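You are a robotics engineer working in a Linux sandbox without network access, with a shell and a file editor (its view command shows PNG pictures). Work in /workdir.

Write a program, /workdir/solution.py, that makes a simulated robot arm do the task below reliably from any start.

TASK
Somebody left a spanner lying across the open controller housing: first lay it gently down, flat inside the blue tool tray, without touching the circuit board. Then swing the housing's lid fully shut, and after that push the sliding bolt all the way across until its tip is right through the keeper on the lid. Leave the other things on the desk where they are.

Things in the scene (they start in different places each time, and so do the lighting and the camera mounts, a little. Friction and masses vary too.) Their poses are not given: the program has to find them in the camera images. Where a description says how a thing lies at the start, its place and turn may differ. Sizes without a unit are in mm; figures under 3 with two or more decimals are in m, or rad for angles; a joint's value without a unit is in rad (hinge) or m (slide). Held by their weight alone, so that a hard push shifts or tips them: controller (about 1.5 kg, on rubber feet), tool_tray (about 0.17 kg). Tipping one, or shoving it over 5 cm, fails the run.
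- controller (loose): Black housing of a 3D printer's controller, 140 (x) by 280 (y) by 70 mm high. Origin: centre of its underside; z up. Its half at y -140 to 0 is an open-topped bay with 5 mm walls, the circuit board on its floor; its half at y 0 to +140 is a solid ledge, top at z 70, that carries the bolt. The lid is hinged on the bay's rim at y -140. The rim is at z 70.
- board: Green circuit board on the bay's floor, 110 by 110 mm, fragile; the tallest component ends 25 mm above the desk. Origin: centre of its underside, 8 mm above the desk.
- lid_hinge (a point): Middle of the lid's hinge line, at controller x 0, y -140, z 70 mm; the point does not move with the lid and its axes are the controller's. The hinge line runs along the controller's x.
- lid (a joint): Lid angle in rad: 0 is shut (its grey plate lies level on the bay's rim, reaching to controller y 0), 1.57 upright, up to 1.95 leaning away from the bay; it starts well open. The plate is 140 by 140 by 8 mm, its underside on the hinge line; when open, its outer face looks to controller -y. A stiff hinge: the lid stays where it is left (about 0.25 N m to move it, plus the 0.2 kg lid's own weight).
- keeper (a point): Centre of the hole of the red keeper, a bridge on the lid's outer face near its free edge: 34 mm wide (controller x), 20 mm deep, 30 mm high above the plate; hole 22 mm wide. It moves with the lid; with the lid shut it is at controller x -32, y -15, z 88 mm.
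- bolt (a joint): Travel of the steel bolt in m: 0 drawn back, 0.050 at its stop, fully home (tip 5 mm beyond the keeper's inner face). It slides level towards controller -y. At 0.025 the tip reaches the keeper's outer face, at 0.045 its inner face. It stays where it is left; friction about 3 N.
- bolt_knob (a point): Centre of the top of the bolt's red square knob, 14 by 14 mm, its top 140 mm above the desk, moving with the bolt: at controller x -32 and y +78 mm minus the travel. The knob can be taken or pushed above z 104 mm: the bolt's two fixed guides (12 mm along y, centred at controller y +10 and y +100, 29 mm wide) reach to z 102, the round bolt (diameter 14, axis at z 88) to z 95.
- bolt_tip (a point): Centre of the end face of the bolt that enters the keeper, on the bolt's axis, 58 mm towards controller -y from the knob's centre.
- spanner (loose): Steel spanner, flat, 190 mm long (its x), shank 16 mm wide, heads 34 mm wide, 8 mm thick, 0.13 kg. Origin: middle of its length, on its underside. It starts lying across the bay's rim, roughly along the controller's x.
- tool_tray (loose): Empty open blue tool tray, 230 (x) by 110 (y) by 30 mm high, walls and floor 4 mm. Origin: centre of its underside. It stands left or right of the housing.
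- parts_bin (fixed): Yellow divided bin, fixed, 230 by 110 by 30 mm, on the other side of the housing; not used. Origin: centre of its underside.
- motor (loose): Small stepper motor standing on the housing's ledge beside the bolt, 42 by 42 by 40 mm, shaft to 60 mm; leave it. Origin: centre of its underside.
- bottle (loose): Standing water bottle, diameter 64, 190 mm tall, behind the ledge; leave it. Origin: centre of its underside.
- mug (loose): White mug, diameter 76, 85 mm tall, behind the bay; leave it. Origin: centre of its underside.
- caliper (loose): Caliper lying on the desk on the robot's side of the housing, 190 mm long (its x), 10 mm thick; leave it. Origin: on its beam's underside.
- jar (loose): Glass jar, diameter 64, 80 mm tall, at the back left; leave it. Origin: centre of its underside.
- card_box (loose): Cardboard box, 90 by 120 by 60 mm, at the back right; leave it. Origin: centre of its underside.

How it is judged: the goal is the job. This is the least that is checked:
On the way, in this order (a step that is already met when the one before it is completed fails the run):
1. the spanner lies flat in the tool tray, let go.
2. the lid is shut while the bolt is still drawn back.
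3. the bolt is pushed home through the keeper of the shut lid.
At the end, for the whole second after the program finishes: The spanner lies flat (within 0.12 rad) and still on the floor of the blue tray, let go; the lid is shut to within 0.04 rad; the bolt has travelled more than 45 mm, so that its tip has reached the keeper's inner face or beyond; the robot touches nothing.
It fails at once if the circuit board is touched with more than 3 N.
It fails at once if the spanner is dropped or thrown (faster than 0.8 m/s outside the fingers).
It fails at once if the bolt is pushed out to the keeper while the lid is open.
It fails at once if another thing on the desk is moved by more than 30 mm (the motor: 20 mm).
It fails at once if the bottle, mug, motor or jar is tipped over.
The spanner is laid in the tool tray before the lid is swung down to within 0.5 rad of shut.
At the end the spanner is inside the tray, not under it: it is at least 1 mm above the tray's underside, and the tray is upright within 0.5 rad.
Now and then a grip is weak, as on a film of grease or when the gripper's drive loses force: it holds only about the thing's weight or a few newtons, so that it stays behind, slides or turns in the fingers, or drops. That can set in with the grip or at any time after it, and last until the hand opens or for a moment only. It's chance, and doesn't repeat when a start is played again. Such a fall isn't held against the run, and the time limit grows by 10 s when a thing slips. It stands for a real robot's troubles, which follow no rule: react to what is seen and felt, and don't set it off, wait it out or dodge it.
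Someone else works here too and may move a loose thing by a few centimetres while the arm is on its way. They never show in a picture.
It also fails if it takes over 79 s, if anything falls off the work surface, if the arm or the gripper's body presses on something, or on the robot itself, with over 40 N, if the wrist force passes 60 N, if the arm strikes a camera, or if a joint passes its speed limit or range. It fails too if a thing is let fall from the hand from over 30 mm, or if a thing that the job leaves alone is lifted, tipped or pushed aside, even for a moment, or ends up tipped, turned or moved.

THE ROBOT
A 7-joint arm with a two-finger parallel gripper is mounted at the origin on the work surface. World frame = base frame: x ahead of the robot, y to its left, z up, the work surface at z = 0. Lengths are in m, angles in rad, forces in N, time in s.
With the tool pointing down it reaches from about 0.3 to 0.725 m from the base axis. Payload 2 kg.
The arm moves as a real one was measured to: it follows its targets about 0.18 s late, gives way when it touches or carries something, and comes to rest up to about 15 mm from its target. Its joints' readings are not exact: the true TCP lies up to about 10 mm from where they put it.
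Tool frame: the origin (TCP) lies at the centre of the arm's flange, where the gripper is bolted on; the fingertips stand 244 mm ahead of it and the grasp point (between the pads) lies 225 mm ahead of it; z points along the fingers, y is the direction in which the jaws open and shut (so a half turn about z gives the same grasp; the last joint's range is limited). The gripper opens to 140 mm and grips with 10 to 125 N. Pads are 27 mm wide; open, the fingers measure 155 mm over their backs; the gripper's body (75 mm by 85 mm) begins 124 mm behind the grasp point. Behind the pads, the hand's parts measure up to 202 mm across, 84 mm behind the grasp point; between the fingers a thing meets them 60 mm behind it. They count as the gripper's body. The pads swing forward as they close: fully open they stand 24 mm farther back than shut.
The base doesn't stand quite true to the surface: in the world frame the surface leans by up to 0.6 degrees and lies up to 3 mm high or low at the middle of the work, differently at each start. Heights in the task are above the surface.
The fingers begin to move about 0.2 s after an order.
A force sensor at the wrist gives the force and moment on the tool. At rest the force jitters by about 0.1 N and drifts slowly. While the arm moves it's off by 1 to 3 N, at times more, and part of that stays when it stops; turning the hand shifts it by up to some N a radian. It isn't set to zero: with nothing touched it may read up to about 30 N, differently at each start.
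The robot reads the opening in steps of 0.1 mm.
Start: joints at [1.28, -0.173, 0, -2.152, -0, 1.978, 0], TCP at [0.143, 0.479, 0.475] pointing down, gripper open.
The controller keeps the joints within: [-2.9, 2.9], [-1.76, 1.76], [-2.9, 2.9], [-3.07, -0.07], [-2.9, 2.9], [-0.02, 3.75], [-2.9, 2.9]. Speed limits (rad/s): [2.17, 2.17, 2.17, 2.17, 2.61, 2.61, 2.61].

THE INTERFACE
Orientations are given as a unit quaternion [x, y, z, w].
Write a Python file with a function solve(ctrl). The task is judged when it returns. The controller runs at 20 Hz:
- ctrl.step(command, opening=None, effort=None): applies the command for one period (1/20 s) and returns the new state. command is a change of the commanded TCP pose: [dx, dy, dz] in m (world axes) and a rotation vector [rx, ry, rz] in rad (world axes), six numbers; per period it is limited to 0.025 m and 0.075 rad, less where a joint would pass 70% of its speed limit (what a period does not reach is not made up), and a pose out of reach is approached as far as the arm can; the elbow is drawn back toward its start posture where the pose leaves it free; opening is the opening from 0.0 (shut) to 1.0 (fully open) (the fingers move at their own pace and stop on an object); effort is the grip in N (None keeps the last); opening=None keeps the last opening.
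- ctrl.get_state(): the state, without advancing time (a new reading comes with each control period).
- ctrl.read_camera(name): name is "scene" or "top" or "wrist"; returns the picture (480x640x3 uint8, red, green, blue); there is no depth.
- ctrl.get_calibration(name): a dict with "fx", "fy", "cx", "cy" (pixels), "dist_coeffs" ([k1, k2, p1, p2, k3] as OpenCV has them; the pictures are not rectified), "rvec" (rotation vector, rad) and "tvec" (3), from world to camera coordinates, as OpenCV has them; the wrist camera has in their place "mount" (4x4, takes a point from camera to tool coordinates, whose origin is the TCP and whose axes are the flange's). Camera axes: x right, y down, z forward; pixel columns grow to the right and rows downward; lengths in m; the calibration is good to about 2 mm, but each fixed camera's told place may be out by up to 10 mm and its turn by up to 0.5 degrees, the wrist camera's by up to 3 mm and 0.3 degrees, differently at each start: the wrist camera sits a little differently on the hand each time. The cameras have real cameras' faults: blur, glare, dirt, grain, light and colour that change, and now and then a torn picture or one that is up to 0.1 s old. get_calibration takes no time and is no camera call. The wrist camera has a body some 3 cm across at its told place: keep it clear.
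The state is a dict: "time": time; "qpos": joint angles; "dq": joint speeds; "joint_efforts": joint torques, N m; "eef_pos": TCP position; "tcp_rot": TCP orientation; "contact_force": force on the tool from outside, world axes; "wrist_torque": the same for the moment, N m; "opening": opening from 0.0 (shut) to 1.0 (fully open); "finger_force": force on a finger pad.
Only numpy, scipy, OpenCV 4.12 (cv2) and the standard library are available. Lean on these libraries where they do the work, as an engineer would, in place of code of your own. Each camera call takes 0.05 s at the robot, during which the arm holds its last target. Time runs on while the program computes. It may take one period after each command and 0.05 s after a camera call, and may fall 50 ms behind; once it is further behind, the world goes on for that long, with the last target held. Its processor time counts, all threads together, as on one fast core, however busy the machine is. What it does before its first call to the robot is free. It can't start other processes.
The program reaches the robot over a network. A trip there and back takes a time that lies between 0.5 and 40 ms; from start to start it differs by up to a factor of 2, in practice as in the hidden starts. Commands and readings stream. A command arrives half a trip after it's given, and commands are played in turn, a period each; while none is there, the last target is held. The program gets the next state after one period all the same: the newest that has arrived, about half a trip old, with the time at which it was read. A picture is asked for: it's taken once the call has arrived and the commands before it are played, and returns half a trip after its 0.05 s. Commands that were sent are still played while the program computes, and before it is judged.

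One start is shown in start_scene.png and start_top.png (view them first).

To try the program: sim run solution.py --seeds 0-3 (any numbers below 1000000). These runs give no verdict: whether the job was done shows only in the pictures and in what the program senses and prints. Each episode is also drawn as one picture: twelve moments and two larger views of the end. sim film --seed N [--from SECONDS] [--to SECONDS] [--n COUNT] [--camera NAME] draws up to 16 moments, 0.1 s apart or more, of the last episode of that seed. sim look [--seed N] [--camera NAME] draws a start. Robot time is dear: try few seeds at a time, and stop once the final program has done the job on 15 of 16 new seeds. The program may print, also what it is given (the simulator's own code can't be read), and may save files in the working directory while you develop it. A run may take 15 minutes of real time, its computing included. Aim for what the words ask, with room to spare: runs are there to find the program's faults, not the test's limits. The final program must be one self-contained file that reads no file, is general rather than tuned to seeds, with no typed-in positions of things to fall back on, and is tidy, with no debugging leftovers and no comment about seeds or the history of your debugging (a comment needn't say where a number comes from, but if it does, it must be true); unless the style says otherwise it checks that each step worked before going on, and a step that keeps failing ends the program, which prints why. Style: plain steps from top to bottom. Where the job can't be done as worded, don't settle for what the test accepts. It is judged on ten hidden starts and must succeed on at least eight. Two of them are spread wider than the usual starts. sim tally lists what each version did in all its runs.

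View /workdir/start_scene.png

View /workdir/start_top.png

```bash
cd /workdir; ls -la; sim --help; python3 --version; nproc; free -g
```

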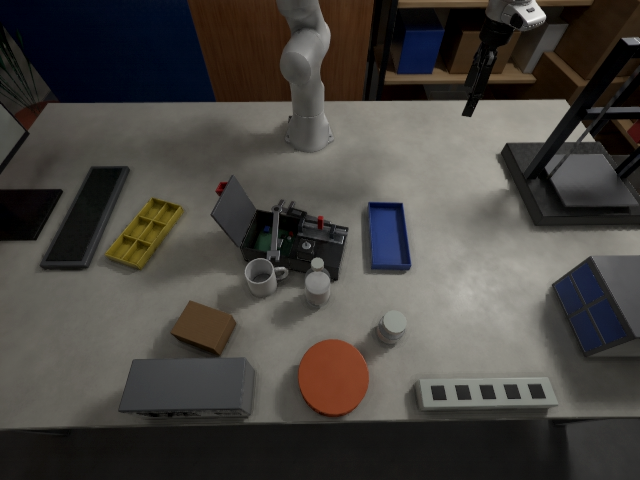

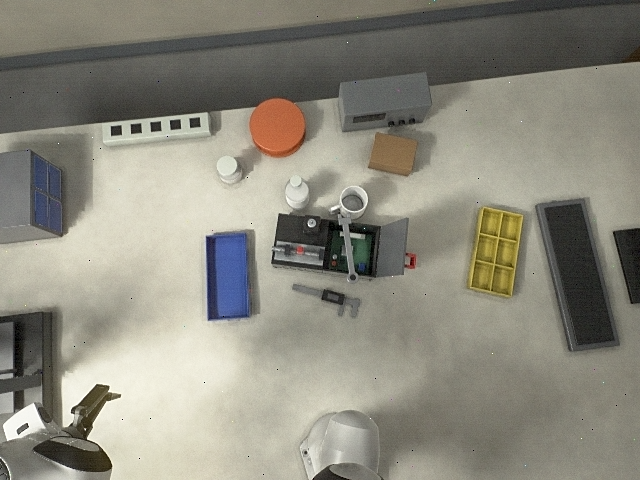

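```text
total 816
drwxr-xr-x  3 agent agent   4096 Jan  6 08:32 .
drwxr-xr-x 23 root  root    4096 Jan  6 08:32 ..
drwxr-xr-x  2 agent agent   4096 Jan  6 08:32 pics
-rw-r--r--  1 agent agent 342392 Jan  1  1970 start_scene.png
-rw-r--r--  1 agent agent 478339 Jan  1  1970 start_top.png
usage: sim [-h] {run,look,film,tally} ...

positional arguments:
  {run,look,film,tally}

options:
  -h, --help            show this help message and exit
Python 3.13.15
4
               total        used        free      shared  buff/cache   available
Mem:               7           0           6           0           0           7
Swap:              0           0           0
```

```bash
cd /workdir; for c in run look film tally; do sim $c --help; done; ls pics; python3 -c "import cv2, scipy, numpy; print(cv2.__version__, scipy.__version__, numpy.__version__)"; pip list 2>/dev/null
```

```text
usage: sim run [-h] [--seeds SEEDS] [--film] program

positional arguments:
  program

options:
  -h, --help     show this help message and exit
  --seeds SEEDS
  --film
usage: sim look [-h] [--seed SEED] [--camera CAMERA]

options:
  -h, --help       show this help message and exit
  --seed SEED
  --camera CAMERA
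usage: sim film [-h] [--seed SEED] [--from START] [--to STOP] [--n N]
                [--camera CAMERA]

options:
  -h, --help       show this help message and exit
  --seed SEED
  --from START
  --to STOP
  --n N
  --camera CAMERA
usage: sim tally [-h] [program]

positional arguments:
  program

options:
  -h, --help  show this help message and exit
4.12.0 1.16.1 2.3.5
```

```bash
cd /workdir; for s in 0 1 2 3 4 5; do sim look --seed $s --camera top; done; sim look --seed 0 --camera wrist; sim look --seed 0; ls pics
```

```text
picture: /workdir/pics/look_1.png
picture: /workdir/pics/look_2.png
picture: /workdir/pics/look_3.png
picture: /workdir/pics/look_4.png
picture: /workdir/pics/look_5.png
picture: /workdir/pics/look_6.png
picture: /workdir/pics/look_7.png
picture: /workdir/pics/look_8.png
look_1.png
look_2.png
look_3.png
look_4.png
look_5.png
look_6.png
look_7.png
look_8.png
```

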